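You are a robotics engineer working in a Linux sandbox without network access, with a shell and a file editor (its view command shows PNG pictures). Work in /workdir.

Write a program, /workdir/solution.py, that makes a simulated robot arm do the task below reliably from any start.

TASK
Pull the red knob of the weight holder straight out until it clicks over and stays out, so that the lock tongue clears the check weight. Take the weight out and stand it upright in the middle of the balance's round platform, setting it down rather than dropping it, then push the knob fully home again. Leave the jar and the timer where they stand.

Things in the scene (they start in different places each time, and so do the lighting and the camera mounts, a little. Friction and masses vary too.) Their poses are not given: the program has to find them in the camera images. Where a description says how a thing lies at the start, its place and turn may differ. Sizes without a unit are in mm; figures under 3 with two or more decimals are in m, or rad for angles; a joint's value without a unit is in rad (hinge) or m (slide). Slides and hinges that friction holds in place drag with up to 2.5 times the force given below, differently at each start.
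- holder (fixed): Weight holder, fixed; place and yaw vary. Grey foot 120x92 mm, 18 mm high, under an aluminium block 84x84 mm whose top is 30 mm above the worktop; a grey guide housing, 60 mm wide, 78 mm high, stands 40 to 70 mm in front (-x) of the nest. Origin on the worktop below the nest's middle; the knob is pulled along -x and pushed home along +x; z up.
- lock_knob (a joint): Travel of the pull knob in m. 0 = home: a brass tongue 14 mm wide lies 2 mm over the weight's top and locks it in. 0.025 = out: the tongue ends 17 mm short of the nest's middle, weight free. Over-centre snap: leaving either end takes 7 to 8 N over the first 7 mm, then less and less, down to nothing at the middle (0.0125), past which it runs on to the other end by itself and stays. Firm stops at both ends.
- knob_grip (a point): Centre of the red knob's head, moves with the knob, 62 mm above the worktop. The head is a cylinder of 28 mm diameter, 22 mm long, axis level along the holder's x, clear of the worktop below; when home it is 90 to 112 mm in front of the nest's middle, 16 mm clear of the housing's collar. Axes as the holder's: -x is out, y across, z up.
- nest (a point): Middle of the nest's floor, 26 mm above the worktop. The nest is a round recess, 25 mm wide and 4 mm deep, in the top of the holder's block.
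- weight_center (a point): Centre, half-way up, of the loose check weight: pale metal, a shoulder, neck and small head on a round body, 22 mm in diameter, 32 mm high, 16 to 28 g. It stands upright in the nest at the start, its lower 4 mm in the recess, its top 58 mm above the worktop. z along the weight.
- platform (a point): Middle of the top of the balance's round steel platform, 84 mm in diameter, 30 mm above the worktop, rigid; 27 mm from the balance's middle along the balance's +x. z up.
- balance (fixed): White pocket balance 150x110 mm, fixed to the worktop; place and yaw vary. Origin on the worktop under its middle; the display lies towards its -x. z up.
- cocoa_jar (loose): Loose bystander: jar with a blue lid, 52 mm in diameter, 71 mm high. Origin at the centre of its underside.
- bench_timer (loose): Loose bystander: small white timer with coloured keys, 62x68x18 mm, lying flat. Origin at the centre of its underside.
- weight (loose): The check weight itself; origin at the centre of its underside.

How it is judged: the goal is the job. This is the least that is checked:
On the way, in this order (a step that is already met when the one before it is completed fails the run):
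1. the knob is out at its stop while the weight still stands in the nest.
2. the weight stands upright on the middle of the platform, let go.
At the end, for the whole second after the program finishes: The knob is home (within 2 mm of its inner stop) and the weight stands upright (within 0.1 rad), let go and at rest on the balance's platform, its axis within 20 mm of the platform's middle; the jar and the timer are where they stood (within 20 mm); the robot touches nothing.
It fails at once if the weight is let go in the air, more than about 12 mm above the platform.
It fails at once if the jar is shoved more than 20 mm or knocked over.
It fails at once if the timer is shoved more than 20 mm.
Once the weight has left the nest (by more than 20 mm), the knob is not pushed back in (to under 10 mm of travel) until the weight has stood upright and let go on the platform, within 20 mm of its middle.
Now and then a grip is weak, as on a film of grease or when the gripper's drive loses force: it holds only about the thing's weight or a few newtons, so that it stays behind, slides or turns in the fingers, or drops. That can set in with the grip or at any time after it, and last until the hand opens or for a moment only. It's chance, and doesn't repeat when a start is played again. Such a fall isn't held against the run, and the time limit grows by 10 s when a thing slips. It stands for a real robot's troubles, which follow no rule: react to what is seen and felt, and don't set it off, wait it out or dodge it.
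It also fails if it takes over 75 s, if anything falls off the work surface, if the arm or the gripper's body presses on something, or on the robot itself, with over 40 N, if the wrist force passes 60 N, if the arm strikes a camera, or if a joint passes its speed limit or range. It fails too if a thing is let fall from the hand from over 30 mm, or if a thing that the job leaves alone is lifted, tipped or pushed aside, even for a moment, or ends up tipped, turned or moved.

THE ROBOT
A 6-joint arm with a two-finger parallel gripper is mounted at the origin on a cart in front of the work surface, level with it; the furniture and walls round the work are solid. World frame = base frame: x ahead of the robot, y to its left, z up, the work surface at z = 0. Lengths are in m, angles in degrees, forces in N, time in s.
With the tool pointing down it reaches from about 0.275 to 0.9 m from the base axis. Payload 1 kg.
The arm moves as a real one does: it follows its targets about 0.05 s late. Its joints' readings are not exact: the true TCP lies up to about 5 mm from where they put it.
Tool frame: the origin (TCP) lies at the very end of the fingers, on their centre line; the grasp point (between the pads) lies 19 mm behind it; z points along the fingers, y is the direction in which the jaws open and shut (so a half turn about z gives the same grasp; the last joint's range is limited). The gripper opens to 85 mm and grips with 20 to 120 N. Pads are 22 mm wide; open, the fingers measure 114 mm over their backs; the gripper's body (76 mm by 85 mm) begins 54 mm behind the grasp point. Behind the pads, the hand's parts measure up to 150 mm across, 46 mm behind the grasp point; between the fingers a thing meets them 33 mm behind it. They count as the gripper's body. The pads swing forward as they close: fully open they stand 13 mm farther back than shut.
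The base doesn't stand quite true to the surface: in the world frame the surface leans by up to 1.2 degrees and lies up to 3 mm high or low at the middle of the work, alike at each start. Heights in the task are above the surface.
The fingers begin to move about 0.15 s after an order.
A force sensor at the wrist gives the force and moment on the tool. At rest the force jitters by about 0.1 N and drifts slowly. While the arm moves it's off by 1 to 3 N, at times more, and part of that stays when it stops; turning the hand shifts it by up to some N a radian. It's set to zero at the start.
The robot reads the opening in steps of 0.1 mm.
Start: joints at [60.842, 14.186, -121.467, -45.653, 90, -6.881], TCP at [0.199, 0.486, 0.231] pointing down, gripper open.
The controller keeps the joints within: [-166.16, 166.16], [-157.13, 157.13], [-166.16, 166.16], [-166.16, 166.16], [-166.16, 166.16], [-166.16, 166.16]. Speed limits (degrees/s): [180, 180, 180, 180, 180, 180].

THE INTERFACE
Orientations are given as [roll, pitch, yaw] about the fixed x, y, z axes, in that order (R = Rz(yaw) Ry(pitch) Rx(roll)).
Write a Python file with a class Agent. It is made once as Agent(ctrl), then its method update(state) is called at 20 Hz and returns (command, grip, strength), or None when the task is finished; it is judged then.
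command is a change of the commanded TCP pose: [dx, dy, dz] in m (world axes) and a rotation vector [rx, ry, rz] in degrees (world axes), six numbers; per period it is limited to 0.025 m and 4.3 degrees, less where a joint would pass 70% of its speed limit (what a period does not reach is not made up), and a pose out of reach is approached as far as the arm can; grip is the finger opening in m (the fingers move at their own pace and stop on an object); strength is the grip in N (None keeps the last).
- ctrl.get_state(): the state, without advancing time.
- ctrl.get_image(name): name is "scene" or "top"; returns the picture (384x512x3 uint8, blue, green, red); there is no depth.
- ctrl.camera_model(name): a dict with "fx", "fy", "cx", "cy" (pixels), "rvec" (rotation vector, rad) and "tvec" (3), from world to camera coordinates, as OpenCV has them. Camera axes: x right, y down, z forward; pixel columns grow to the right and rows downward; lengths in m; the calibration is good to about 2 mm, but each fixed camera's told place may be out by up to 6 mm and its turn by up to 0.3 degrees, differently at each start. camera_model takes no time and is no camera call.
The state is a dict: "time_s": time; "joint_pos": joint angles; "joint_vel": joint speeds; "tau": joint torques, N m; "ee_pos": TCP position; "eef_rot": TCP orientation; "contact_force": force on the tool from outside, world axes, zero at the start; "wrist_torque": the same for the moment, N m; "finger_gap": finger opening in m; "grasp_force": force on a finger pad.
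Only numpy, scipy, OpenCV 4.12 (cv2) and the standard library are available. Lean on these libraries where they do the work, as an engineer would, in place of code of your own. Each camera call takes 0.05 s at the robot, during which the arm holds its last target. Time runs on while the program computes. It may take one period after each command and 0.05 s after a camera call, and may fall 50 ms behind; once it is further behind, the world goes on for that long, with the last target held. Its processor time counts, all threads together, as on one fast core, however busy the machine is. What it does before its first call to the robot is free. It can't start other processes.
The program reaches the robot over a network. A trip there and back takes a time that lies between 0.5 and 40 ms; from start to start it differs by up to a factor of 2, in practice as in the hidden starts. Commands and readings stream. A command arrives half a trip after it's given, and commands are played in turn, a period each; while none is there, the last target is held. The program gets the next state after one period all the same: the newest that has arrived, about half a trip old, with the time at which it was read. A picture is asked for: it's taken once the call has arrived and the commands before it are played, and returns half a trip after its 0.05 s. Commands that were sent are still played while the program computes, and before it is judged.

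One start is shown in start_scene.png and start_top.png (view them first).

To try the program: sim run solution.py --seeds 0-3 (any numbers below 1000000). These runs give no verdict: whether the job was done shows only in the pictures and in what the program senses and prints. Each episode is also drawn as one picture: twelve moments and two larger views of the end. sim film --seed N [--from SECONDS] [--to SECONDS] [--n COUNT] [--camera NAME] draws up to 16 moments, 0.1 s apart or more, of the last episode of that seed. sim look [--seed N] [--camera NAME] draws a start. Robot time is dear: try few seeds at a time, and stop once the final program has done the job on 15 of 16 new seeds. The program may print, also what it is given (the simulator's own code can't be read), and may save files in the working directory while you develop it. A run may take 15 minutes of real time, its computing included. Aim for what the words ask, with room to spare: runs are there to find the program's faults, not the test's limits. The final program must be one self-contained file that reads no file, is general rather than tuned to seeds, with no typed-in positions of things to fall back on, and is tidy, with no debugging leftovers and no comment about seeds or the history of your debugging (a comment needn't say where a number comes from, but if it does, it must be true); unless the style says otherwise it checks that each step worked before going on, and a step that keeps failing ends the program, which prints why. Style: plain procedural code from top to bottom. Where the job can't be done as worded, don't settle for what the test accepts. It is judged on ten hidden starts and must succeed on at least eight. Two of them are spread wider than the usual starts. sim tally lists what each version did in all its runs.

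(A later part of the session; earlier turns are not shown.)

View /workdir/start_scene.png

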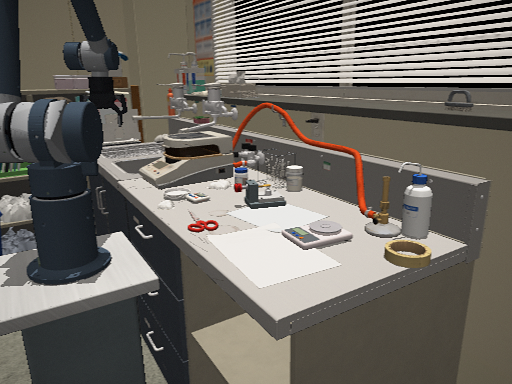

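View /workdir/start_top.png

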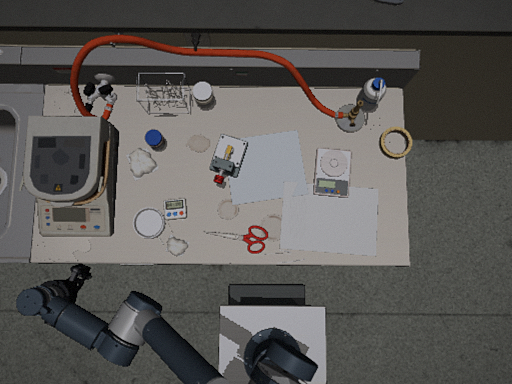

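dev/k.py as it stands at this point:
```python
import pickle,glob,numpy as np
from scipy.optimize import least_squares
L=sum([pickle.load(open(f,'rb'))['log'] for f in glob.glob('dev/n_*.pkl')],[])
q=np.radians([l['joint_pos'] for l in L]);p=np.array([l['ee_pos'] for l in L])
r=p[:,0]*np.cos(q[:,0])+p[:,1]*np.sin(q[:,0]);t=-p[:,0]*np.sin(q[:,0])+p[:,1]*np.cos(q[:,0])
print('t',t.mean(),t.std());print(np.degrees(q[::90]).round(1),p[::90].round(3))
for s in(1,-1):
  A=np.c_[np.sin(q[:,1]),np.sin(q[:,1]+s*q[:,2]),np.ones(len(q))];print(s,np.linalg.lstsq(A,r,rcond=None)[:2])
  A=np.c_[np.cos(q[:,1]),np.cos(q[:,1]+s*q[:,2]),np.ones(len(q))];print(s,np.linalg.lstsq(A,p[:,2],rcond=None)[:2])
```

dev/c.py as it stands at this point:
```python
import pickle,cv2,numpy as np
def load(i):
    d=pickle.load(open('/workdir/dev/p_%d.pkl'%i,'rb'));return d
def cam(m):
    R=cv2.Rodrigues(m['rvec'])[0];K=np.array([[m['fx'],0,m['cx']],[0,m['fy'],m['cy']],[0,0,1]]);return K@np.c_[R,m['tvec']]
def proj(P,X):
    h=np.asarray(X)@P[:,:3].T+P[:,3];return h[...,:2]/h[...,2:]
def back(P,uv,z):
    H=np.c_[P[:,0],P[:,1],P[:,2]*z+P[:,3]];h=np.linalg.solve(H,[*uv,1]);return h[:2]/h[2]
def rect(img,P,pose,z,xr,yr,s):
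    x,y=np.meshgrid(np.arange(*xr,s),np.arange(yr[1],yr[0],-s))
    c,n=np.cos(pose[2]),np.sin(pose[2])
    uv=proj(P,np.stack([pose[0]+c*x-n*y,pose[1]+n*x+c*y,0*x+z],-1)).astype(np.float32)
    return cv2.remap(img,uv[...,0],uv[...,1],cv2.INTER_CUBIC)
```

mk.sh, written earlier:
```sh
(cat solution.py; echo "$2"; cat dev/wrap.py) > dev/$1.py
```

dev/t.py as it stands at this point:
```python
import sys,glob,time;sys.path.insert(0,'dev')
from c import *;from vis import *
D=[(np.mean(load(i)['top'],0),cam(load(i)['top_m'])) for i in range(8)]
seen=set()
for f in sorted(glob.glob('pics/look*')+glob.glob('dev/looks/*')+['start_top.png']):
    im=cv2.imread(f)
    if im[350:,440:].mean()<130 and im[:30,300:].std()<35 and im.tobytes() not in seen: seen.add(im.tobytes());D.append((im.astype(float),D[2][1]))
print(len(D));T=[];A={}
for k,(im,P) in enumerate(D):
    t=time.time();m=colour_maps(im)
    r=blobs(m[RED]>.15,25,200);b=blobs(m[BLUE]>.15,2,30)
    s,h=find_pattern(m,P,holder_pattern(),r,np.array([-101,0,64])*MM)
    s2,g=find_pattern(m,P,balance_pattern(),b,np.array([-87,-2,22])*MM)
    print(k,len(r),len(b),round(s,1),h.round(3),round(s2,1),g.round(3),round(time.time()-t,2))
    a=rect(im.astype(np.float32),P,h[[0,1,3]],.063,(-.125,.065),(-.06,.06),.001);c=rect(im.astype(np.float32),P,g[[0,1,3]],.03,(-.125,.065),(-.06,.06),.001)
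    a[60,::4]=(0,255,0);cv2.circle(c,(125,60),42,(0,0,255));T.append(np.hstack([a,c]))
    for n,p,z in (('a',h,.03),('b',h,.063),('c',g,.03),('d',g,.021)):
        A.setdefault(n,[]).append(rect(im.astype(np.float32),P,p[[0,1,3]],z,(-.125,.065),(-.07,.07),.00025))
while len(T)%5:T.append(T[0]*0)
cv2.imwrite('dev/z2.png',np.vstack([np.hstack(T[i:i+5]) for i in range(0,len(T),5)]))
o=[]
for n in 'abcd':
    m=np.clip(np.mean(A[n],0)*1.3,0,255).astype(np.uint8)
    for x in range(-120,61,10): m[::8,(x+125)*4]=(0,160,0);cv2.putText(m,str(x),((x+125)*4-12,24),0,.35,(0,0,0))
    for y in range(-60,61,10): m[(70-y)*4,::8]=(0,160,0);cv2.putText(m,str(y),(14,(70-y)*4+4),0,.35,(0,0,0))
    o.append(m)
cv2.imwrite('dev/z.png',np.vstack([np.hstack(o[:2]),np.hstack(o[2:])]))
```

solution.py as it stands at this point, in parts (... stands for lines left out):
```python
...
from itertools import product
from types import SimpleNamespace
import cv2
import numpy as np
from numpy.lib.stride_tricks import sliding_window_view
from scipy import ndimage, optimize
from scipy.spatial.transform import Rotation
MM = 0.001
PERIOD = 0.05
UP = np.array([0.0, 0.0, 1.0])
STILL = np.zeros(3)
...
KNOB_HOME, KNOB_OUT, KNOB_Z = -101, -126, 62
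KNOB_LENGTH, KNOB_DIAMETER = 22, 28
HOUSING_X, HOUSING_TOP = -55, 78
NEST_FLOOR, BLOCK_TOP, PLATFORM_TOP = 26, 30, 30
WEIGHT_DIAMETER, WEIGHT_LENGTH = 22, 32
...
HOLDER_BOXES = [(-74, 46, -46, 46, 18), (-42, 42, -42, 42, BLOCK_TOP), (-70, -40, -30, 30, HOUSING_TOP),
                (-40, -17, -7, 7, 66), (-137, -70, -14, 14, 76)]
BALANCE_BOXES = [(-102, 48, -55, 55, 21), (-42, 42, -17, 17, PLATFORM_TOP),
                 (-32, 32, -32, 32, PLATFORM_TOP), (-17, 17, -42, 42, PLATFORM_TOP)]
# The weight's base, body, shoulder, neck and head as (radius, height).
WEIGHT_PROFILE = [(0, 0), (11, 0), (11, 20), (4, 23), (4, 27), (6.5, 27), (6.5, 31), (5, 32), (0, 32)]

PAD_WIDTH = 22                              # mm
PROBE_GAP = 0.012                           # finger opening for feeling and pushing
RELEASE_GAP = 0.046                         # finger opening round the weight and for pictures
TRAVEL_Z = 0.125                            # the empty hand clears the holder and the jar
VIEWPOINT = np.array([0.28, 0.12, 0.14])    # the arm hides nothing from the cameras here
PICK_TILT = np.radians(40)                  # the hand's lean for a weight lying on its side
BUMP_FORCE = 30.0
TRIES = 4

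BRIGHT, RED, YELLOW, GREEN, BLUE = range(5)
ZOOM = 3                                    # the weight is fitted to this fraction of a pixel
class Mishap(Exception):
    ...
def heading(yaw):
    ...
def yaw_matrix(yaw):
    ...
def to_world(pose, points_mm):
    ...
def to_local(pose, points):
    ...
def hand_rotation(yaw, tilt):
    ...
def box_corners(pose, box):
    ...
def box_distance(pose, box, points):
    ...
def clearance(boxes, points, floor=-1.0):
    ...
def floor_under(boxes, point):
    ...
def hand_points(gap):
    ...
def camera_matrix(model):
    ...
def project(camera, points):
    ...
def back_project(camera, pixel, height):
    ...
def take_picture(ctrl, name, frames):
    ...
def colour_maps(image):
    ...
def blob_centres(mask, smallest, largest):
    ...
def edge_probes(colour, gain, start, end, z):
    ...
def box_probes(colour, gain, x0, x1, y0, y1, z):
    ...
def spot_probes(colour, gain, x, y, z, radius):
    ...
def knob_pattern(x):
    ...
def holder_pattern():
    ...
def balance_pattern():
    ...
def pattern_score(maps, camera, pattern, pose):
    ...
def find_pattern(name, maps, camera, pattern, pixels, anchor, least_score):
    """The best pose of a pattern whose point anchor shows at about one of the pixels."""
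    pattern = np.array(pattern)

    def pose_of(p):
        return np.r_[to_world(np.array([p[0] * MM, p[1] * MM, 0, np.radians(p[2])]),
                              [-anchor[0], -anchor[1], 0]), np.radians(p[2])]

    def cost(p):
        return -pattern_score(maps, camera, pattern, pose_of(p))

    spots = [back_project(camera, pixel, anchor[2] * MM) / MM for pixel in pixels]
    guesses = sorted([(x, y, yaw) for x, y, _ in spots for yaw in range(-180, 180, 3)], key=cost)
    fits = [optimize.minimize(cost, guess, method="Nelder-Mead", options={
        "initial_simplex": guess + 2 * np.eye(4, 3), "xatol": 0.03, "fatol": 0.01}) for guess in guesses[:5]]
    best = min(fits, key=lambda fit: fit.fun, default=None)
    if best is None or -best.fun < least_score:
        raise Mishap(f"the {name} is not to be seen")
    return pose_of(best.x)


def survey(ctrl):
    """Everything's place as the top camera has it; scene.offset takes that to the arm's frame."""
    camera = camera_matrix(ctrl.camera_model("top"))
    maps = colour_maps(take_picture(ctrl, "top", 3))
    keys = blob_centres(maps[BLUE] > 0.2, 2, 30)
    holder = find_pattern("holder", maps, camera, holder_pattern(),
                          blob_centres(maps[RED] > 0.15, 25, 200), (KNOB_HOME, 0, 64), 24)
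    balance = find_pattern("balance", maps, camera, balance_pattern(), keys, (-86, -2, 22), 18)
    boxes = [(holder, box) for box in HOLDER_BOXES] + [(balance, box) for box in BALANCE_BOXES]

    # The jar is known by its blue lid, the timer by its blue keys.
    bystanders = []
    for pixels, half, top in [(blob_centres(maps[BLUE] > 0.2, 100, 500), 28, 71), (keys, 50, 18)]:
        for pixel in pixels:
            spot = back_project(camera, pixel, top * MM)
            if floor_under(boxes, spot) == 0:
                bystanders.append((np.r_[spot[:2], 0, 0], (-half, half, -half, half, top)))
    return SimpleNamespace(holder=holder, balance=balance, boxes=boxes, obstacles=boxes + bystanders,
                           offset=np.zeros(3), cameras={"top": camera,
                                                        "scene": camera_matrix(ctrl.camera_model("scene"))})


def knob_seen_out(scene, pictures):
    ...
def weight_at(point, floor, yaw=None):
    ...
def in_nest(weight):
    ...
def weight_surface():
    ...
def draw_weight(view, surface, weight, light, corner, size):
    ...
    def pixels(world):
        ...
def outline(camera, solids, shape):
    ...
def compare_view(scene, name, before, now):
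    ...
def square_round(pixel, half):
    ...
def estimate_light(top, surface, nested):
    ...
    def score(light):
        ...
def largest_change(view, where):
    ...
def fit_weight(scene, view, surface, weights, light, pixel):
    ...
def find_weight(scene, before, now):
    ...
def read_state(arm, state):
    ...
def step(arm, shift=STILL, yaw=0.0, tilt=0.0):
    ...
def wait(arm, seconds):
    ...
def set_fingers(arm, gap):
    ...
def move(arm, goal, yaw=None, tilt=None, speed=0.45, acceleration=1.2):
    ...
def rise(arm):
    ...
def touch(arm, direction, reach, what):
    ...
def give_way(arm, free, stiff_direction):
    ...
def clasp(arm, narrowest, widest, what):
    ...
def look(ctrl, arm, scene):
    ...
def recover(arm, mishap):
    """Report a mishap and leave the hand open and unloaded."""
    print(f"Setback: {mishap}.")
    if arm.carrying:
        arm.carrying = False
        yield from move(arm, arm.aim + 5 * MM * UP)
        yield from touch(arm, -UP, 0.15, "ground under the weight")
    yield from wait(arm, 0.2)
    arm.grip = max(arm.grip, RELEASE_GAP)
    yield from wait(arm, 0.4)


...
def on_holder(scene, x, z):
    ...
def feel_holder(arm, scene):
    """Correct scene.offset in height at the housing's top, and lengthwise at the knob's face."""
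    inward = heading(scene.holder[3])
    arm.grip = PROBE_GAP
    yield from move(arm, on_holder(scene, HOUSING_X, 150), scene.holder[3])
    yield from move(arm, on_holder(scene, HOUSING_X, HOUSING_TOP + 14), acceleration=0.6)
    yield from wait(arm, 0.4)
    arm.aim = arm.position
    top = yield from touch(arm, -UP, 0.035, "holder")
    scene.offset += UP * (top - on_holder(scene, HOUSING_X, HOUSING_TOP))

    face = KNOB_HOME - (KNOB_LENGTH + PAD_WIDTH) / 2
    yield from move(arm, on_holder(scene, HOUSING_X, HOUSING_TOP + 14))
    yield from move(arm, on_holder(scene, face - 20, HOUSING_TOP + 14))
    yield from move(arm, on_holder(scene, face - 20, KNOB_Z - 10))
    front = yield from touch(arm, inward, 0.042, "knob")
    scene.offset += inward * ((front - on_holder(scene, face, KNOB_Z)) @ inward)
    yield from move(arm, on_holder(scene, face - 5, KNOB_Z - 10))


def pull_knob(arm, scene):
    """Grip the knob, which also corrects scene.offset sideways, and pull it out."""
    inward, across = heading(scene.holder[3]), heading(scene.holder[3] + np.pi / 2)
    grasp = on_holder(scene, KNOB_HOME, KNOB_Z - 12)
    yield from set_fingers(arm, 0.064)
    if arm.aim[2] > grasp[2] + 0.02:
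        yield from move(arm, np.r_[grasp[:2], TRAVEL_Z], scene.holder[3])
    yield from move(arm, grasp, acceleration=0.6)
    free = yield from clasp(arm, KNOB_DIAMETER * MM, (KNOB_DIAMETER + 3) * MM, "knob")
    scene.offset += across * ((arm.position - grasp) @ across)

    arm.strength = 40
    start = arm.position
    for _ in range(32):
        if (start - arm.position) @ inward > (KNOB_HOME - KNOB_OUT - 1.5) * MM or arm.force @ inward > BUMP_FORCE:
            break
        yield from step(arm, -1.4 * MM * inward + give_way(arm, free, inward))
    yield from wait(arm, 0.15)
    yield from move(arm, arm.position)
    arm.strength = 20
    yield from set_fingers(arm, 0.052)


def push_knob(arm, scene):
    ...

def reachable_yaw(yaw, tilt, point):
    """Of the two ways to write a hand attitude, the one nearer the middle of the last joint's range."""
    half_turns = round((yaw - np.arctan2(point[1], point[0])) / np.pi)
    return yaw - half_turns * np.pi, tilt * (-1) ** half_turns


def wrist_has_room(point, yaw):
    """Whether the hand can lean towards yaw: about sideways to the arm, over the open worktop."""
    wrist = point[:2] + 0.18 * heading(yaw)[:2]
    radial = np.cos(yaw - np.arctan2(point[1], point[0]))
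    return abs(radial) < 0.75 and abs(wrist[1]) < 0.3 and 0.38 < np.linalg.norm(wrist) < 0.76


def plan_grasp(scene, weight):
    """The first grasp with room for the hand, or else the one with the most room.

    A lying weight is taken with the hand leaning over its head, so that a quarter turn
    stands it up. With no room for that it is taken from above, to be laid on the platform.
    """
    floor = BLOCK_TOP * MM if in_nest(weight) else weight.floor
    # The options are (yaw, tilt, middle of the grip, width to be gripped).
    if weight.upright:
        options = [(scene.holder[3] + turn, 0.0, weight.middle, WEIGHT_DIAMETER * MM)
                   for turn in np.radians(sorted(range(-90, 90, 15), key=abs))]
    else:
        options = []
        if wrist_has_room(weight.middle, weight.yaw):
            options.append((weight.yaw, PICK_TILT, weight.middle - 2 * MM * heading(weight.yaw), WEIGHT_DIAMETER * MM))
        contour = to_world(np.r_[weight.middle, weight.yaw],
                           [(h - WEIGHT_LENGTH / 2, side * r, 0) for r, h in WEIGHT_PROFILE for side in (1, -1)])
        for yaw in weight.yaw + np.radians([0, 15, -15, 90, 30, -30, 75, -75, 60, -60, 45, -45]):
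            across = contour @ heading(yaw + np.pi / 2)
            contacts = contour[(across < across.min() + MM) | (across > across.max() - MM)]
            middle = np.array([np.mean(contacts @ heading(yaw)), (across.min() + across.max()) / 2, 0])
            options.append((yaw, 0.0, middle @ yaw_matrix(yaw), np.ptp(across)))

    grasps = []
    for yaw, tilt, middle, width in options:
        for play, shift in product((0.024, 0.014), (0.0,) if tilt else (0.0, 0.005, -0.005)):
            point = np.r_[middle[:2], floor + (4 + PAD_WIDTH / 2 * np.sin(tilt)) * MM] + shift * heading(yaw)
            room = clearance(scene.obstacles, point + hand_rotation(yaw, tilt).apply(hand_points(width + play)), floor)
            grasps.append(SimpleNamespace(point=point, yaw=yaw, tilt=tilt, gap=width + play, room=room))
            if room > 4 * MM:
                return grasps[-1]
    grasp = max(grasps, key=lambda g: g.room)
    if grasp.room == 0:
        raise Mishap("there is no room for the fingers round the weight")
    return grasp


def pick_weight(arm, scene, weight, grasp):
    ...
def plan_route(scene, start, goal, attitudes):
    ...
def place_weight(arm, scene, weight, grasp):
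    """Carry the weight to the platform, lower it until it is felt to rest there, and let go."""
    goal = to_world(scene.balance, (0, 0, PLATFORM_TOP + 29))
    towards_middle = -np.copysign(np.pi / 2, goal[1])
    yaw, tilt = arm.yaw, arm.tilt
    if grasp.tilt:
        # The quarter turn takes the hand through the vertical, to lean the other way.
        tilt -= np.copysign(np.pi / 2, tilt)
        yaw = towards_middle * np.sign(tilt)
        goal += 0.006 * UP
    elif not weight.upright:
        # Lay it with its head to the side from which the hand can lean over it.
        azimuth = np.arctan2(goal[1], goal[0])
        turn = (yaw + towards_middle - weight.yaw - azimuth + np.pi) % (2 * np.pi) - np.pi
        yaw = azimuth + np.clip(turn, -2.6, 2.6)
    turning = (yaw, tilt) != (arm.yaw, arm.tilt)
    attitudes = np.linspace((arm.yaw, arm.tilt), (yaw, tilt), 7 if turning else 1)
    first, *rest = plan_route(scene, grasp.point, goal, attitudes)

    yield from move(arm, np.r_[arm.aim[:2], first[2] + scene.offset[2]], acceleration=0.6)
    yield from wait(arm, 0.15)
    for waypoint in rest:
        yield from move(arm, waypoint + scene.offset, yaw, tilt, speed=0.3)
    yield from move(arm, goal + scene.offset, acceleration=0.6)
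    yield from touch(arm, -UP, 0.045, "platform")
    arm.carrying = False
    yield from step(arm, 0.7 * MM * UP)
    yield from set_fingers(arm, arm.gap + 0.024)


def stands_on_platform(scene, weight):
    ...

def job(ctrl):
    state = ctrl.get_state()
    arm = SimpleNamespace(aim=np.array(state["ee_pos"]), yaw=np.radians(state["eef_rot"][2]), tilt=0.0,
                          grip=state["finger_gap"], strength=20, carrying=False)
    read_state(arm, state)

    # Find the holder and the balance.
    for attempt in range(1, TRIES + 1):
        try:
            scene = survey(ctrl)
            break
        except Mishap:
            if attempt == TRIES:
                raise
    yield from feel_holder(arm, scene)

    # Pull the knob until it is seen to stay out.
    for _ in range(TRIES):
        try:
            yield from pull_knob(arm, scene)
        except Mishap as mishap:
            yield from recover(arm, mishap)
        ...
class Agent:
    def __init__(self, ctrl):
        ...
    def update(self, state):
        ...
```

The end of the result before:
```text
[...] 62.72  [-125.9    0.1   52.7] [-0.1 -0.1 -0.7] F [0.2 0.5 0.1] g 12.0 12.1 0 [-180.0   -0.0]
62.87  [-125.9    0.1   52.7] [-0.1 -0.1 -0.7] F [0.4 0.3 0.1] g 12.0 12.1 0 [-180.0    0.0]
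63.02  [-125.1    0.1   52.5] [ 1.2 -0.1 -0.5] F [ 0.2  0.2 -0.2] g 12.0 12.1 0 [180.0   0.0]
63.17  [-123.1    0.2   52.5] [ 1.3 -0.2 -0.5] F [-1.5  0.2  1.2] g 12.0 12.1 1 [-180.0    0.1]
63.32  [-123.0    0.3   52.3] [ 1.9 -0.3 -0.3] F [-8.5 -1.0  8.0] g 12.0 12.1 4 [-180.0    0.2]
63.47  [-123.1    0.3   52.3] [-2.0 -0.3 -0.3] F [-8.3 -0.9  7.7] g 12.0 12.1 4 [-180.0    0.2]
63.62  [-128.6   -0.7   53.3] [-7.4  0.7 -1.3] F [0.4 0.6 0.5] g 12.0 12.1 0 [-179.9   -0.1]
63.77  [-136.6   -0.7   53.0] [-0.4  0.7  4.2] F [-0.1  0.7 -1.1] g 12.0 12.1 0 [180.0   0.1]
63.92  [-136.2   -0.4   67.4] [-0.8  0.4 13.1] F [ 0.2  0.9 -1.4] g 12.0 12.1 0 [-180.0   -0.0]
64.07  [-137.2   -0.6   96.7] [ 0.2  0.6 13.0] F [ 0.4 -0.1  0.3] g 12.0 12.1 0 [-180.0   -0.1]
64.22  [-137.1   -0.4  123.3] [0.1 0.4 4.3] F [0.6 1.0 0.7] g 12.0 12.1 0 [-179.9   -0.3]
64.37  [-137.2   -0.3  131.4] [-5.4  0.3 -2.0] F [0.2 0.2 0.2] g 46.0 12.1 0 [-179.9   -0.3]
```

```bash
cd /workdir; cat > dev/k.py <<'E'
import pickle,glob,numpy as np,sys
sys.path.insert(0,'.');import solution as S
from scipy.spatial.transform import Rotation as Ro
L=sum([pickle.load(open(f,'rb'))['log'] for f in glob.glob('dev/r_*.pkl')],[])
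q=np.radians([l['joint_pos'] for l in L]);p=np.array([l['ee_pos'] for l in L]);tz=Ro.from_euler('xyz',[l['eef_rot'] for l in L],degrees=True).as_matrix()[:,:,2]
a=q[:,1]-q[:,2]+q[:,3]
A=np.c_[np.cos(q[:,1]),np.cos(q[:,1]-q[:,2]),np.cos(a),tz[:,2],np.ones(len(q))];c,r=np.linalg.lstsq(A,p[:,2],rcond=None)[:2];print(c,r)
w1=c[4]+A[:,:2]@c[:2];print('lowest wrist1',w1.min(),np.degrees(q.min(0)).round(),np.degrees(q.max(0)).round())
def ik(P,yaw,t):
    b=-S.hand_rotation(yaw,t).as_matrix()[:,2];w=P+c[3]*b;az=np.arctan2(w[1],w[0])-np.arcsin(.063/np.hypot(*w[:2]));e=S.heading(az)
    ph=np.arctan2(b@e,b[2]);r=w@e-c[2]*np.cos(ph);z=w[2]+c[2]*np.sin(ph);D=np.hypot(r,z-c[4])
    q3=np.arccos(np.clip((D*D-c[0]**2-c[1]**2)/2/c[0]/c[1],-1,1));q2=np.arctan2(r,z-c[4])-np.arctan2(c[1]*np.sin(q3),c[0]+c[1]*np.cos(q3))
    return r,z,np.degrees(q3),np.degrees(np.pi/2-ph-q2-q3)
o=np.array([ik(np.array([x,y,.011]),a,S.PICK_TILT) for x in np.arange(.42,.76,.02) for y in np.arange(-.3,.3,.03) for a in np.arange(24)*np.pi/12 if S.wrist_has_room(np.array([x,y,0]),a)]);print('pick',len(o)/17/20/24,o.min(0).round(3),o.max(0).round(3))
o=np.array([ik(np.array([x,y,.04]),-np.copysign(np.pi/2,y),np.radians(50)) for x in np.arange(.46,.74,.02) for y in np.arange(-.3,.3,.03)]);print('place',o.min(0).round(3),o.max(0).round(3))
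E
python3 dev/k.py
```

```text
[0.4142  0.33456 0.18585 0.22677 0.29574] [2.70688951e-28]
lowest wrist1 0.13837837821605037 [ -31.    9. -164. -116.   40. -101.] [ 61.  65. -84. -25. 140. 142.]
pick 0.3388480392156863 [ 1.95000e-01  8.90000e-02  7.57820e+01 -1.24436e+02] [  0.577   0.297 147.763 -39.071]
place [ 2.71000e-01  1.07000e-01  8.03070e+01 -1.11622e+02] [  0.555   0.269 137.122 -44.878]
```

```bash
cd /workdir; python3 - <<'E'
s=open('solution.py').read()
def rep(a,b):
    global s
    assert s.count(a)==1,a
    s=s.replace(a,b)
rep("[0.28, 0.12, 0.14]","[0.28, 0.20, 0.19]")
a=s.index("def wrist_has_room");b=s.index("def plan_grasp")
s=s[:a]+'''def wrist_has_room(point, yaw):
    """Whether the hand can lean towards yaw. Leaning towards the base brings the forearm down too low."""
    wrist = point + HAND_LENGTH * np.sin(PICK_TILT) * heading(yaw)
    radius = np.hypot(wrist[0], wrist[1])
    outward = np.cos(yaw - np.arctan2(wrist[1], wrist[0]) + np.arcsin(ARM_SIDE_OFFSET / radius))
    return outward > -0.15 and abs(wrist[1]) < 0.3 and 0.38 < radius < 0.77


'''+s[b:]
rep("PROBE_GAP = ","HAND_LENGTH = 0.227                         # from the TCP to the fifth joint's axis\nARM_SIDE_OFFSET = 0.063                     # of the wrist from the plane of the arm\nPROBE_GAP = ")
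rep("    towards_middle = -np.copysign(np.pi / 2, goal[1])\n","    azimuth = np.arctan2(goal[1], goal[0])\n    towards_middle = azimuth - np.copysign(np.pi / 2, azimuth)\n")
rep("        azimuth = np.arctan2(goal[1], goal[0])\n        turn","        turn")
rep("yaw = towards_middle * np.sign(tilt)","yaw, tilt = azimuth + (towards_middle - azimuth) * np.sign(tilt), tilt".replace("yaw, tilt =","yaw =").replace(", tilt",""))
rep("(KNOB_DIAMETER + 3) * MM","(KNOB_DIAMETER + 1.5) * MM")
rep('''    holder = find_pattern("holder", maps, camera, holder_pattern(),
                          blob_centres(maps[RED] > 0.15, 25, 200), (KNOB_HOME, 0, 64), 24)
''','''    red = (maps[RED] > 0.15).astype(np.uint8)
    thick_red = cv2.morphologyEx(red, cv2.MORPH_OPEN, np.ones((5, 5)))
    knobs = np.vstack([blob_centres(mask, 25, 200) for mask in (red, thick_red)])
    holder = find_pattern("holder", maps, camera, holder_pattern(), knobs, (KNOB_HOME, 0, 64), 24)
''')
rep("guesses[:5]","guesses[:6]")
rep('''    # Find the holder and the balance.
    for attempt in range(1, TRIES + 1):
        try:
            scene = survey(ctrl)
            break
        except Mishap:
            if attempt == TRIES:
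                raise
    yield from feel_holder(arm, scene)
''','''    # Find the holder and the balance, and feel where the holder really is.
    for _ in range(TRIES):
        try:
            scene = survey(ctrl)
            yield from feel_holder(arm, scene)
            break
        except Mishap as mishap:
            yield from recover(arm, mishap)
            yield from rise(arm)
            yield from move(arm, VIEWPOINT)
    else:
        raise Mishap("the holder and the balance could not be located")
''')
rep('''    yield from wait(arm, 0.4)
    arm.aim = arm.position
''','''    yield from wait(arm, 0.4)
    arm.aim = arm.position                  # at rest, the arm is where it was commanded to be
''')
open('solution.py','w').write(s)
E
grep -n "np.sign(tilt)" solution.py
sed -i 's/-np.copysign(np.pi\/2,y),np.rad/np.arctan2(y,x)-np.copysign(np.pi\/2,y),np.rad/' dev/k.py; python3 dev/k.py
cat > dev/t2.py <<'E'
import sys,glob;sys.path[:0]=['dev','.']
from c import *;import solution as S
d=load(2)
class C:
    def __init__(s,im):s.im=im
    def get_image(s,n):return s.im
    def camera_model(s,n):return d[n+'_m']
seen=set();o=[]
for f in sorted(glob.glob('pics/look*')+glob.glob('dev/looks/*')):
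    im=cv2.imread(f)
    if im[350:,440:].mean()<130 and im[:30,300:].std()<35 and im.tobytes() not in seen:
        seen.add(im.tobytes());sc=S.survey(C(im));m=S.colour_maps(im.astype(np.float32));P=sc.cameras['top']
        g=S.plan_grasp(sc,S.weight_at(sc.holder,.026000000000000002));r=S.plan_route(sc,g.point,S.to_world(sc.balance,(0,0,59)),[(g.yaw,0)])
        by=sc.obstacles[9:];kn=np.vstack([S.to_world(sc.holder,(x,0,50))+S.hand_rotation(sc.holder[3],0).apply(S.hand_points(.064)) for x in(-101,-140)])
        print('%.0f %.0f'%(S.pattern_score(m,P,S.holder_pattern(),sc.holder),S.pattern_score(m,P,S.balance_pattern(),sc.balance)),len(by),sum(b[4]==71 for p,b in by),'room %.0f yaw %.0f knobroom %.0f'%(g.room*1e3,np.degrees(g.yaw-sc.holder[3]),S.clearance(by,kn)*1e3),len(r),r[0][2].round(3),end=' | ')
E
python3 dev/t2.py
sh dev/mk.sh w2 "SALT=2;DROPS=1;WHEN=(0,9);KNOB=1"; sh dev/mk.sh w3 "SALT=3;DROPS=1;WHEN=(30,50);KNOB=0"; sim run dev/w2.py --seeds 12-13; sim run dev/w3.py --seeds 14-16
```

```text
685:        yaw = azimuth + (towards_middle - azimuth) * np.sign(tilt)
[0.4142  0.33456 0.18585 0.22677 0.29574] [2.70688951e-28]
lowest wrist1 0.13837837821605037 [ -31.    9. -164. -116.   40. -101.] [ 61.  65. -84. -25. 140. 142.]
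pick 0.3778186274509803 [   0.19     0.162   67.604 -126.477] [  0.624   0.304 148.89  -53.187]
place [   0.308    0.216   69.081 -110.12 ] [  0.613   0.277 131.782 -55.565]
44 43 6 1 room 17 yaw 0 knobroom 376 2 0.059 | 37 37 6 1 room 17 yaw 0 knobroom 285 2 0.059 | 63 58 6 1 room 17 yaw 0 knobroom 219 2 0.059 | 49 37 6 1 room 17 yaw 0 knobroom 33 2 0.059 | 37 34 6 1 room 17 yaw 0 knobroom 253 2 0.059 | 45 54 6 1 room 17 yaw 0 knobroom 32 2 0.059 | 35 48 6 1 room 17 yaw 0 knobroom 97 2 0.059 | 43 61 6 1 room 17 yaw 0 knobroom 93 2 0.059 | 38 47 6 1 room 17 yaw 0 knobroom 413 2 0.059 | 57 56 6 1 room 17 yaw 0 knobroom 32 3 0.059 | 54 67 6 1 room 17 yaw 0 knobroom 382 2 0.059 | 61 56 6 1 room 17 yaw 0 knobroom 479 2 0.059 | 40 27 6 1 room 17 yaw 0 knobroom 46 2 0.059 | 50 45 6 1 room 17 yaw 0 knobroom 370 2 0.059 | 63 48 6 1 room 17 yaw 0 knobroom 119 3 0.059 | 39 55 6 1 room 17 yaw 0 knobroom 314 2 0.059 | 40 52 6 1 room 17 yaw 0 knobroom 346 3 0.059 | 51 48 6 1 room 17 yaw 0 knobroom 466 2 0.059 | 56 51 6 1 room 17 yaw 0 knobroom 71 2 0.059 | 43 77 6 1 room 17 yaw 0 knobroom 244 2 0.059 | 39 39 6 1 room 17 yaw 0 knobroom 35 2 0.059 | 43 48 6 1 room 17 yaw 0 knobroom 248 2 0.059 | 40 60 6 1 room 17 yaw 0 knobroom 179 3 0.059 | 50 38 6 1 room 17 yaw 0 knobroom 327 2 0.059 | 38 33 6 1 room 17 yaw 0 knobroom 70 3 0.059 | 40 53 6 1 room 17 yaw 0 knobroom 206 3 0.059 | 37 48 6 1 room 17 yaw 0 knobroom 200 2 0.059 | 58 40 6 1 room 17 yaw 0 knobroom 34 2 0.059 | 50 62 6 1 room 17 yaw 0 knobroom 32 3 0.059 | 35 54 6 1 room 17 yaw 0 knobroom 124 2 0.059 | 41 41 6 1 room 17 yaw 0 knobroom 290 3 0.059 | 38 42 6 1 room 17 yaw 0 knobroom 309 3 0.059 | 44 55 6 1 room 17 yaw 0 knobroom 404 2 0.059 | 46 42 6 1 room 17 yaw 0 knobroom 60 2 0.059 | 50 45 6 1 room 17 yaw 0 knobroom 490 2 0.059 | 43 46 6 1 room 17 yaw 0 knobroom 67 2 0.059 | 50 54 6 1 room 17 yaw 0 knobroom 275 2 0.059 | 44 47 6 1 room 17 yaw 0 knobroom 114 2 0.059 | 52 52 6 1 room 17 yaw 0 knobroom 236 2 0.059 | 53 48 6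 1 room 17 yaw 0 knobroom 269 3 0.059 | seed 12: ran (56.58 s, 0.35 s of it while the program computed)
  peaks (forces smoothed over 0.04 s; joint_speed as a share of its limit): {'wrist_N': 15.91, 'joint_speed': 0.43}
  printed:
    507_-281 [ 0.508 -0.281  0.    -0.236] [ 0.625  0.141  0.    -0.312]
    6.4 touch holder [ 455.3 -267.4   69.1] [-6.8  4.7 12.8]
    9.8 touch knob [ 388.3 -252.9   52.5] [-8.1  4.2  8.5]
    12.9 clasp knob 27.2 [-0.3 -4.6  0.3] [-5.1 -0.4  8.9]
    Setback: the knob is still home.
    21.6 clasp knob 27.3 [ 0.9 -0.8  1. ] [-0.5  1.6  1. ]
      grasp yaw -14 tilt 0 gap 46 room 17.1 offset [-1.2 -5.  -8.9]
    30.6 clasp weight 20.3 [ 0.8 -0.6  0.3] [-0.4  0.4  0.4]
      will drop at 4
    Setback: the weight slipped out of the fingers.
    34.8 found [ 0.508 -0.281  0.042] None
    The weight stands at [ 0.508 -0.281  0.042].
      grasp yaw -14 tilt 0 gap 46 room 17.1 offset [-1.2 -5.  -8.9]
    39.7 clasp weight 20.3 [ 0.9 -0.6  0.3] [-0.3  0.5  1.1]
    44.3 touch platform [626.8 140.7  45.2] [-1.5  0.3  6.8]
    46.9 found [0.627 0.142 0.046] None
    52.0 touch knob's stop [ 388.3 -252.9   52.5] [-9.6  4.3 10. ]
    Done: the weight stands 3 mm from the platform's middle and the knob is home.
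seed 13: ran (50.27 s, 0.42 s of it while the program computed)
  peaks (forces smoothed over 0.04 s; joint_speed as a share of its limit): {'wrist_N': 20.0, 'joint_speed': 0.35}
  printed:
    657_165 [ 0.657  0.166  0.    -0.037] [ 0.569 -0.129  0.    -0.225]
    5.1 touch holder [603.3 169.2  75.6] [-10.7  -2.   15.7]
    7.9 touch knob [526.1 171.2  52.4] [-11.5  -0.7  11.9]
    11.0 clasp knob 27.3 [ 1.3 -5.6 -0.8] [-0.1 -1.   2.4]
    Setback: the knob is still home.
    18.5 clasp knob 27.3 [0.7 0.2 0.6] [0.5 0.7 0.7]
      grasp yaw -2 tilt 0 gap 46 room 17.1 offset [-8.2 -4.2 -2.4]
    26.3 clasp weight 20.0 [1.3 0.2 0.7] [1.  0.8 0.8]
      will drop at 0
    Setback: the weight slipped out of the fingers.
    29.6 found [0.657 0.166 0.042] None
    The weight stands at [0.657 0.166 0.042].
      grasp yaw -2 tilt 0 gap 46 room 17.1 offset [-8.2 -4.2 -2.4]
    34.0 clasp weight 20.0 [1.1 0.2 0.6] [1.  0.8 0.6]
    39.0 touch platform [ 571.4 -129.9   34.4] [0.3 0.9 6.7]
    41.9 found [ 0.569 -0.131  0.046] None
    46.4 touch knob's stop [534.1 170.9  52.3] [-9.7 -0.8 10. ]
    Done: the weight stands 2 mm from the platform's middle and the knob is home.
seed 12 drawn, picture: /workdir/pics/film_21_12.png
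seed 13 drawn, picture: /workdir/pics/film_21_13.png
2 run
seed 14: ran (36.11 s, 0.52 s of it while the program computed)
  peaks (forces smoothed over 0.04 s; joint_speed as a share of its limit): {'wrist_N': 15.68, 'joint_speed': 0.32}
  printed:
    693_-90 [ 0.694 -0.09   0.     0.801] [0.554 0.194 0.    0.174]
    6.2 touch holder [ 656.7 -128.8   71.2] [-4.7  1.2  7.8]
    9.1 touch knob [ 603.7 -183.7   52.7] [-7.6 -1.6  5.1]
    12.1 clasp knob 27.2 [ 4.5 -2.5 -0.1] [ 0.1 -2.2  4.2]
      grasp yaw 46 tilt 0 gap 46 room 17.1 offset [-0.9 -8.3 -6.8]
    21.1 clasp weight 20.3 [ 0.8 -0.2  0.3] [-0.2  0.3  0. ]
      will drop at 36
    Setback: the weight slipped out of the fingers.
    26.0 found [0.551 0.192 0.046] None
    31.4 touch knob's stop [ 608.2 -178.9   52.6] [-6.8 -2.   4.6]
    Done: the weight stands 4 mm from the platform's middle and the knob is home.
seed 15: ran (49.33 s, 0.78 s of it while the program computed)
  peaks (forces smoothed over 0.04 s; joint_speed as a share of its limit): {'wrist_N': 21.15, 'joint_speed': 0.4}
  printed:
    665_221 [ 0.665  0.222  0.    -0.399] [ 0.561 -0.165  0.    -0.122]
    5.0 touch holder [615.5 244.8  76.7] [-3.  -1.9  4.6]
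    8.4 touch knob [552.4 269.9  52.4] [-7.8 -1.   6.5]
    11.5 clasp knob 27.3 [-1.5 -6.7 -1.7] [ 6.  -3.9 -7.1]
      grasp yaw -23 tilt 0 gap 46 room 17.1 offset [-2.  -6.  -1.3]
    19.3 clasp weight 20.0 [1.3 0.3 0.8] [ 0.1 -0.7  0.9]
      will drop at 31
    Setback: the weight slipped out of the fingers.
    24.4 found [ 0.609 -0.03   0.011] 270
    The weight lies at [ 0.609 -0.03   0.011].
      grasp yaw 270 tilt 40 gap 46 room 24.4 offset [-2.  -6.  -1.3]
    30.3 touch ground round the weight [609.  -27.6  -1.2] [-9.3 -2.7 13. ]
    31.6 clasp weight 19.9 [-0.4  0.   3.5] [-0.3 -0.9  0.3]
    37.4 touch platform [ 562.5 -165.3   40.9] [-1.3 -0.2  6.8]
    40.8 found [ 0.563 -0.163  0.046] None
    45.4 touch knob's stop [551.9 270.3  52.4] [-7.4 -0.8  6.1]
    Done: the weight stands 3 mm from the platform's middle and the knob is home.
seed 16: ran (37.22 s, 0.63 s of it while the program computed)
  peaks (forces smoothed over 0.04 s; joint_speed as a share of its limit): {'wrist_N': 20.51, 'joint_speed': 0.43}
  printed:
    507_-246 [ 0.507 -0.247  0.    -0.006] [0.595 0.158 0.    0.283]
    6.5 touch holder [ 453.  -245.1   69.5] [-10.8   6.2  17.9]
    9.9 touch knob [ 384.8 -246.1   52.5] [-8.6  2.4  6.9]
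    12.9 clasp knob 27.3 [ 1.7  5.1 -0.7] [ 3.3  0.1 -4.8]
      grasp yaw -0 tilt 0 gap 46 room 17.1 offset [ 0.8  4.6 -8.5]
    21.8 clasp weight 20.2 [ 1.  -0.2  0.3] [-0.9  0.3  0.8]
      will drop at 49
    Setback: the weight slipped out of the fingers.
    27.4 found [0.598 0.161 0.046] None
    32.7 touch knob's stop [ 384.2 -246.1   52.6] [-9.5  2.4  8.1]
    Done: the weight stands 3 mm from the platform's middle and the knob is home.
seed 14 drawn, picture: /workdir/pics/film_24_14.png
seed 15 drawn, picture: /workdir/pics/film_24_15.png
seed 16 drawn, picture: /workdir/pics/film_24_16.png
3 run
```

```bash
cd /workdir; wc -l solution.py; awk 'length>120{print FILENAME": "FNR}' solution.py; python3 -m pyflakes solution.py 2>&1 | head; sed -n '/moving and feeling/,$p' solution.py
```

```text
790 solution.py
# ---------------------------------------------------------------- moving and feeling

def read_state(arm, state):
    arm.position = np.array(state["ee_pos"])
    arm.force = np.array(state["contact_force"])
    arm.gap = state["finger_gap"]
    arm.pinch = state["grasp_force"]


def step(arm, shift=STILL, yaw=0.0, tilt=0.0):
    """One period. arm.aim, arm.yaw and arm.tilt follow the commanded pose."""
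    turn = hand_rotation(arm.yaw + yaw, arm.tilt + tilt) * hand_rotation(arm.yaw, arm.tilt).inv()
    arm.aim, arm.yaw, arm.tilt = arm.aim + shift, arm.yaw + yaw, arm.tilt + tilt
    read_state(arm, (yield np.r_[shift, turn.as_rotvec(degrees=True)], arm.grip, arm.strength))
    if arm.carrying and arm.gap < arm.grip + MM and arm.pinch < 3:
        arm.carrying = False
        raise Mishap("the weight slipped out of the fingers")


def wait(arm, seconds):
    for _ in range(round(seconds / PERIOD)):
        yield from step(arm)


def set_fingers(arm, gap):
    arm.grip = gap
    for _ in range(20):
        yield from step(arm)
        if abs(arm.gap - gap) < 2 * MM:
            return
    raise Mishap("the fingers are blocked")


def move(arm, goal, yaw=None, tilt=None, speed=0.45, acceleration=1.2):
    """A straight move with a smooth start and stop, given up if the hand bumps into something."""
    shift = goal - arm.aim
    d_yaw = 0.0 if yaw is None else yaw - arm.yaw
    d_tilt = 0.0 if tilt is None else tilt - arm.tilt
    length = np.linalg.norm(shift)
    seconds = np.pi / 2 * max(length / speed, np.sqrt(2 * length / acceleration),
                              np.hypot(d_yaw, d_tilt) / 1.3, 0.05)
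    force = arm.force
    for share in np.diff(1 - np.cos(np.linspace(0, np.pi, int(seconds / PERIOD) + 2))) / 2:
        yield from step(arm, shift * share, d_yaw * share, d_tilt * share)
        if np.linalg.norm(arm.force) > max(BUMP_FORCE, np.linalg.norm(force) + 10):
            yield from step(arm, np.clip(arm.position - arm.aim, -0.014, 0.014))
            raise Mishap("the hand bumped into something")


def rise(arm):
    yield from move(arm, np.r_[arm.aim[:2], max(arm.aim[2], TRAVEL_Z)])


def touch(arm, direction, reach, what):
    """Creep along direction until something resists, and return where that is."""
    yield from wait(arm, 0.25)
    free = arm.force
    stride = 0.014 * PERIOD
    for _ in range(int(reach / stride)):
        yield from step(arm, direction * stride)
        if (free - arm.force) @ direction > 3.5:
            yield from wait(arm, 0.15)
            if (free - arm.force) @ direction > 2.5:
                return arm.position
    raise Mishap(f"the {what} was not felt where it was seen")


def give_way(arm, free, stiff_direction):
    """A small step that relieves the force on the hand, except along stiff_direction."""
    load = arm.force - free
    return np.clip((load - stiff_direction * (load @ stiff_direction)) * [6e-5, 6e-5, 2e-5], -MM, MM)


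def clasp(arm, narrowest, widest, what):
    """Close the fingers gently on a thing, letting it centre the hand. Returns the force before contact."""
    yield from wait(arm, 0.2)
    free = arm.force
    across = heading(arm.yaw + np.pi / 2)
    closed = narrowest - 6 * MM
    for _ in range(80):
        sideways = abs((arm.force - free) @ across)
        if arm.grip <= closed and sideways < 2.5:
            break
        if sideways < 7:
            arm.grip = max(arm.grip - 2 * MM, closed)
        yield from step(arm, give_way(arm, free, heading(arm.yaw)) if arm.pinch > 1 else STILL)
    yield from wait(arm, 0.2)
    if not closed + 1.5 * MM < arm.gap < widest:
        raise Mishap(f"the fingers did not close on the {what}")
    return free


def look(ctrl, arm, scene):
    """Take the arm out of the way, to the same pose each time, and take pictures."""
    yield from rise(arm)
    arm.grip = RELEASE_GAP
    yield from move(arm, VIEWPOINT, scene.holder[3], 0.0)
    yield from wait(arm, 0.3)
    return {"scene": take_picture(ctrl, "scene", 2), "top": take_picture(ctrl, "top", 4)}


def recover(arm, mishap):
    """Report a mishap and leave the hand open and unloaded."""
    print(f"Setback: {mishap}.")
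    if arm.carrying:
        arm.carrying = False
        yield from move(arm, arm.aim + 5 * MM * UP)
        yield from touch(arm, -UP, 0.15, "ground under the weight")
    yield from wait(arm, 0.2)
    arm.grip = max(arm.grip, RELEASE_GAP)
    yield from wait(arm, 0.4)


# ---------------------------------------------------------------- the knob

def on_holder(scene, x, z):
    """A point (mm) in the holder's plane of symmetry, in the arm's frame."""
    return to_world(scene.holder, (x, 0, z)) + scene.offset


def feel_holder(arm, scene):
    """Correct scene.offset in height at the housing's top, and lengthwise at the knob's face."""
    inward = heading(scene.holder[3])
    arm.grip = PROBE_GAP
    yield from move(arm, on_holder(scene, HOUSING_X, 150), scene.holder[3])
    yield from move(arm, on_holder(scene, HOUSING_X, HOUSING_TOP + 14), acceleration=0.6)
    yield from wait(arm, 0.4)
    arm.aim = arm.position                  # at rest, the arm is where it was commanded to be
    top = yield from touch(arm, -UP, 0.035, "holder")
    scene.offset += UP * (top - on_holder(scene, HOUSING_X, HOUSING_TOP))

    face = KNOB_HOME - (KNOB_LENGTH + PAD_WIDTH) / 2
    yield from move(arm, on_holder(scene, HOUSING_X, HOUSING_TOP + 14))
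    yield from move(arm, on_holder(scene, face - 20, HOUSING_TOP + 14))
    yield from move(arm, on_holder(scene, face - 20, KNOB_Z - 10))
    front = yield from touch(arm, inward, 0.042, "knob")
    scene.offset += inward * ((front - on_holder(scene, face, KNOB_Z)) @ inward)
    yield from move(arm, on_holder(scene, face - 5, KNOB_Z - 10))


def pull_knob(arm, scene):
    """Grip the knob, which also corrects scene.offset sideways, and pull it out."""
    inward, across = heading(scene.holder[3]), heading(scene.holder[3] + np.pi / 2)
    grasp = on_holder(scene, KNOB_HOME, KNOB_Z - 12)
    yield from set_fingers(arm, 0.064)
    if arm.aim[2] > grasp[2] + 0.02:
        yield from move(arm, np.r_[grasp[:2], TRAVEL_Z], scene.holder[3])
    yield from move(arm, grasp, acceleration=0.6)
    free = yield from clasp(arm, KNOB_DIAMETER * MM, (KNOB_DIAMETER + 1.5) * MM, "knob")
    scene.offset += across * ((arm.position - grasp) @ across)

    arm.strength = 40
    start = arm.position
    for _ in range(32):
        if (start - arm.position) @ inward > (KNOB_HOME - KNOB_OUT - 1.5) * MM or arm.force @ inward > BUMP_FORCE:
            break
        yield from step(arm, -1.4 * MM * inward + give_way(arm, free, inward))
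    yield from wait(arm, 0.15)
    yield from move(arm, arm.position)
    arm.strength = 20
    yield from set_fingers(arm, 0.052)


def push_knob(arm, scene):
    """Push the knob with the fingers' sides until its stop is felt, where it was at the start."""
    inward = heading(scene.holder[3])
    reach = (KNOB_LENGTH + PAD_WIDTH) / 2
    arm.grip = PROBE_GAP
    yield from move(arm, on_holder(scene, KNOB_OUT - reach - 10, TRAVEL_Z / MM), scene.holder[3])
    yield from move(arm, on_holder(scene, KNOB_OUT - reach - 10, KNOB_Z - 10), acceleration=0.6)
    yield from move(arm, on_holder(scene, KNOB_HOME - reach - 3, KNOB_Z - 10), speed=0.04)
    stop = yield from touch(arm, inward, 0.012, "knob's stop")
    short = (on_holder(scene, KNOB_HOME - reach, KNOB_Z) - stop) @ inward
    yield from move(arm, on_holder(scene, KNOB_HOME - reach - 14, KNOB_Z - 10))
    if short > 1.5 * MM:
        raise Mishap(f"the knob stopped {short / MM:.1f} mm short of home")


# ---------------------------------------------------------------- the weight

def reachable_yaw(yaw, tilt, point):
    """Of the two ways to write a hand attitude, the one nearer the middle of the last joint's range."""
    half_turns = round((yaw - np.arctan2(point[1], point[0])) / np.pi)
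    return yaw - half_turns * np.pi, tilt * (-1) ** half_turns


def wrist_has_room(point, yaw):
    """Whether the hand can lean towards yaw. Leaning towards the base brings the forearm down too low."""
    wrist = point + HAND_LENGTH * np.sin(PICK_TILT) * heading(yaw)
    radius = np.hypot(wrist[0], wrist[1])
    outward = np.cos(yaw - np.arctan2(wrist[1], wrist[0]) + np.arcsin(ARM_SIDE_OFFSET / radius))
    return outward > -0.15 and abs(wrist[1]) < 0.3 and 0.38 < radius < 0.77


def plan_grasp(scene, weight):
    """The first grasp with room for the hand, or else the one with the most room.

    A lying weight is taken with the hand leaning over its head, so that a quarter turn
    stands it up. With no room for that it is taken from above, to be laid on the platform.
    """
    floor = BLOCK_TOP * MM if in_nest(weight) else weight.floor
    # The options are (yaw, tilt, middle of the grip, width to be gripped).
    if weight.upright:
        options = [(scene.holder[3] + turn, 0.0, weight.middle, WEIGHT_DIAMETER * MM)
                   for turn in np.radians(sorted(range(-90, 90, 15), key=abs))]
    else:
        options = []
        if wrist_has_room(weight.middle, weight.yaw):
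            options.append((weight.yaw, PICK_TILT, weight.middle - 2 * MM * heading(weight.yaw), WEIGHT_DIAMETER * MM))
        contour = to_world(np.r_[weight.middle, weight.yaw],
                           [(h - WEIGHT_LENGTH / 2, side * r, 0) for r, h in WEIGHT_PROFILE for side in (1, -1)])
        for yaw in weight.yaw + np.radians([0, 15, -15, 90, 30, -30, 75, -75, 60, -60, 45, -45]):
            across = contour @ heading(yaw + np.pi / 2)
            contacts = contour[(across < across.min() + MM) | (across > across.max() - MM)]
            middle = np.array([np.mean(contacts @ heading(yaw)), (across.min() + across.max()) / 2, 0])
            options.append((yaw, 0.0, middle @ yaw_matrix(yaw), np.ptp(across)))

    grasps = []
    for yaw, tilt, middle, width in options:
        for play, shift in product((0.024, 0.014), (0.0,) if tilt else (0.0, 0.005, -0.005)):
            point = np.r_[middle[:2], floor + (4 + PAD_WIDTH / 2 * np.sin(tilt)) * MM] + shift * heading(yaw)
            room = clearance(scene.obstacles, point + hand_rotation(yaw, tilt).apply(hand_points(width + play)), floor)
            grasps.append(SimpleNamespace(point=point, yaw=yaw, tilt=tilt, gap=width + play, room=room))
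            if room > 4 * MM:
                return grasps[-1]
    grasp = max(grasps, key=lambda g: g.room)
    if grasp.room == 0:
        raise Mishap("there is no room for the fingers round the weight")
    return grasp


def pick_weight(arm, scene, weight, grasp):
    point = grasp.point + scene.offset
    arm.grip = grasp.gap
    yield from move(arm, np.r_[point[:2], TRAVEL_Z], *reachable_yaw(grasp.yaw, grasp.tilt, point))
    if in_nest(weight):
        yield from move(arm, point + 0.032 * UP)
        yield from move(arm, point, acceleration=0.2)
    else:
        # Away from the nest the floor's height is less sure, so feel for it.
        yield from move(arm, point + 0.03 * UP, acceleration=0.6)
        yield from move(arm, point + 0.006 * UP, speed=0.05)
        bottom = yield from touch(arm, -UP, 0.028, "ground round the weight")
        if bottom[2] > point[2] + 0.006:
            raise Mishap("the fingers came down on something")
        pad_swing = 0.013 * (grasp.gap ** 2 - (WEIGHT_DIAMETER * MM) ** 2) / 0.085 ** 2
        yield from move(arm, np.r_[point[:2], bottom[2] + pad_swing * np.cos(grasp.tilt) + 1.5 * MM])
    yield from clasp(arm, WEIGHT_DIAMETER * MM, (WEIGHT_LENGTH + 4) * MM, "weight")
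    arm.carrying = True


def plan_route(scene, start, goal, attitudes):
    """Waypoints from above start to above goal, low where the hand can get past the holder."""
    beside = to_world(scene.holder, (10, np.copysign(95, to_local(scene.holder, goal)[1]), 0))
    hand = np.vstack([hand_rotation(*attitude).apply(hand_points(WEIGHT_DIAMETER * MM)) for attitude in attitudes])
    low = goal[2] + (0.0 if len(attitudes) == 1 else 0.02)
    for corners in ([start, goal], [start, beside, goal]):
        route = [np.r_[corner[:2], low] for corner in corners]
        track = np.vstack([np.linspace(a, b, 20) for a, b in zip(route, route[1:])])
        if clearance(scene.obstacles, track[:, None] + hand, PLATFORM_TOP * MM) > 4 * MM:
            return route
    return [np.r_[start[:2], TRAVEL_Z], np.r_[goal[:2], TRAVEL_Z]]


def place_weight(arm, scene, weight, grasp):
    """Carry the weight to the platform, lower it until it is felt to rest there, and let go."""
    goal = to_world(scene.balance, (0, 0, PLATFORM_TOP + 29))
    azimuth = np.arctan2(goal[1], goal[0])
    towards_middle = azimuth - np.copysign(np.pi / 2, azimuth)
    yaw, tilt = arm.yaw, arm.tilt
    if grasp.tilt:
        # The quarter turn takes the hand through the vertical, to lean the other way.
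        tilt -= np.copysign(np.pi / 2, tilt)
        yaw = azimuth + (towards_middle - azimuth) * np.sign(tilt)
        goal += 0.006 * UP
    elif not weight.upright:
        # Lay it with its head to the side from which the hand can lean over it.
        turn = (yaw + towards_middle - weight.yaw - azimuth + np.pi) % (2 * np.pi) - np.pi
        yaw = azimuth + np.clip(turn, -2.6, 2.6)
    turning = (yaw, tilt) != (arm.yaw, arm.tilt)
    attitudes = np.linspace((arm.yaw, arm.tilt), (yaw, tilt), 7 if turning else 1)
    first, *rest = plan_route(scene, grasp.point, goal, attitudes)

    yield from move(arm, np.r_[arm.aim[:2], first[2] + scene.offset[2]], acceleration=0.6)
    yield from wait(arm, 0.15)
    for waypoint in rest:
        yield from move(arm, waypoint + scene.offset, yaw, tilt, speed=0.3)
    yield from move(arm, goal + scene.offset, acceleration=0.6)
    yield from touch(arm, -UP, 0.045, "platform")
    arm.carrying = False
    yield from step(arm, 0.7 * MM * UP)
    yield from set_fingers(arm, arm.gap + 0.024)


def stands_on_platform(scene, weight):
    return weight.upright and np.linalg.norm(weight.middle[:2] - scene.balance[:2]) < 0.012


# ---------------------------------------------------------------- the job

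def job(ctrl):
    state = ctrl.get_state()
    arm = SimpleNamespace(aim=np.array(state["ee_pos"]), yaw=np.radians(state["eef_rot"][2]), tilt=0.0,
                          grip=state["finger_gap"], strength=20, carrying=False)
    read_state(arm, state)

    # Find the holder and the balance, and feel where the holder really is.
    for _ in range(TRIES):
        try:
            scene = survey(ctrl)
            yield from feel_holder(arm, scene)
            break
        except Mishap as mishap:
            yield from recover(arm, mishap)
            yield from rise(arm)
            yield from move(arm, VIEWPOINT)
    else:
        raise Mishap("the holder and the balance could not be located")

    # Pull the knob until it is seen to stay out.
    for _ in range(TRIES):
        try:
            yield from pull_knob(arm, scene)
        except Mishap as mishap:
            yield from recover(arm, mishap)
        unlocked = yield from look(ctrl, arm, scene)
        if knob_seen_out(scene, unlocked):
            break
        print("Setback: the knob is still home.")
    else:
        raise Mishap("the knob does not come out")

    # Move the weight, from wherever it is, until it is seen standing on the platform.
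    weight = weight_at(scene.holder, NEST_FLOOR * MM)
    for _ in range(TRIES + 1):
        grasp = plan_grasp(scene, weight)
        try:
            yield from pick_weight(arm, scene, weight, grasp)
            yield from place_weight(arm, scene, weight, grasp)
        except Mishap as mishap:
            yield from recover(arm, mishap)
        weight = find_weight(scene, unlocked, (yield from look(ctrl, arm, scene)))
        if stands_on_platform(scene, weight):
            break
        print(f"The weight {'stands' if weight.upright else 'lies'} at {weight.middle.round(3)}.")
    else:
        raise Mishap("the weight could not be stood on the platform")

    # Push the knob until it is felt and seen to be home.
    for _ in range(TRIES):
        try:
            yield from push_knob(arm, scene)
        except Mishap as mishap:
            yield from recover(arm, mishap)
            yield from rise(arm)
            continue
        if not knob_seen_out(scene, (yield from look(ctrl, arm, scene))):
            break
    else:
        raise Mishap("the knob does not go home")
    miss = np.linalg.norm(weight.middle[:2] - scene.balance[:2])
    print(f"Done: the weight stands {miss / MM:.0f} mm from the platform's middle and the knob is home.")


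class Agent:
    def __init__(self, ctrl):
        self.job = job(ctrl)
        self.started = False

    def update(self, state):
        try:
            command = self.job.send(state if self.started else None)
        except StopIteration:
            return None
        except Mishap as mishap:
            print(f"Stopped: {mishap}.")
            return None
        self.started = True
        return command
```

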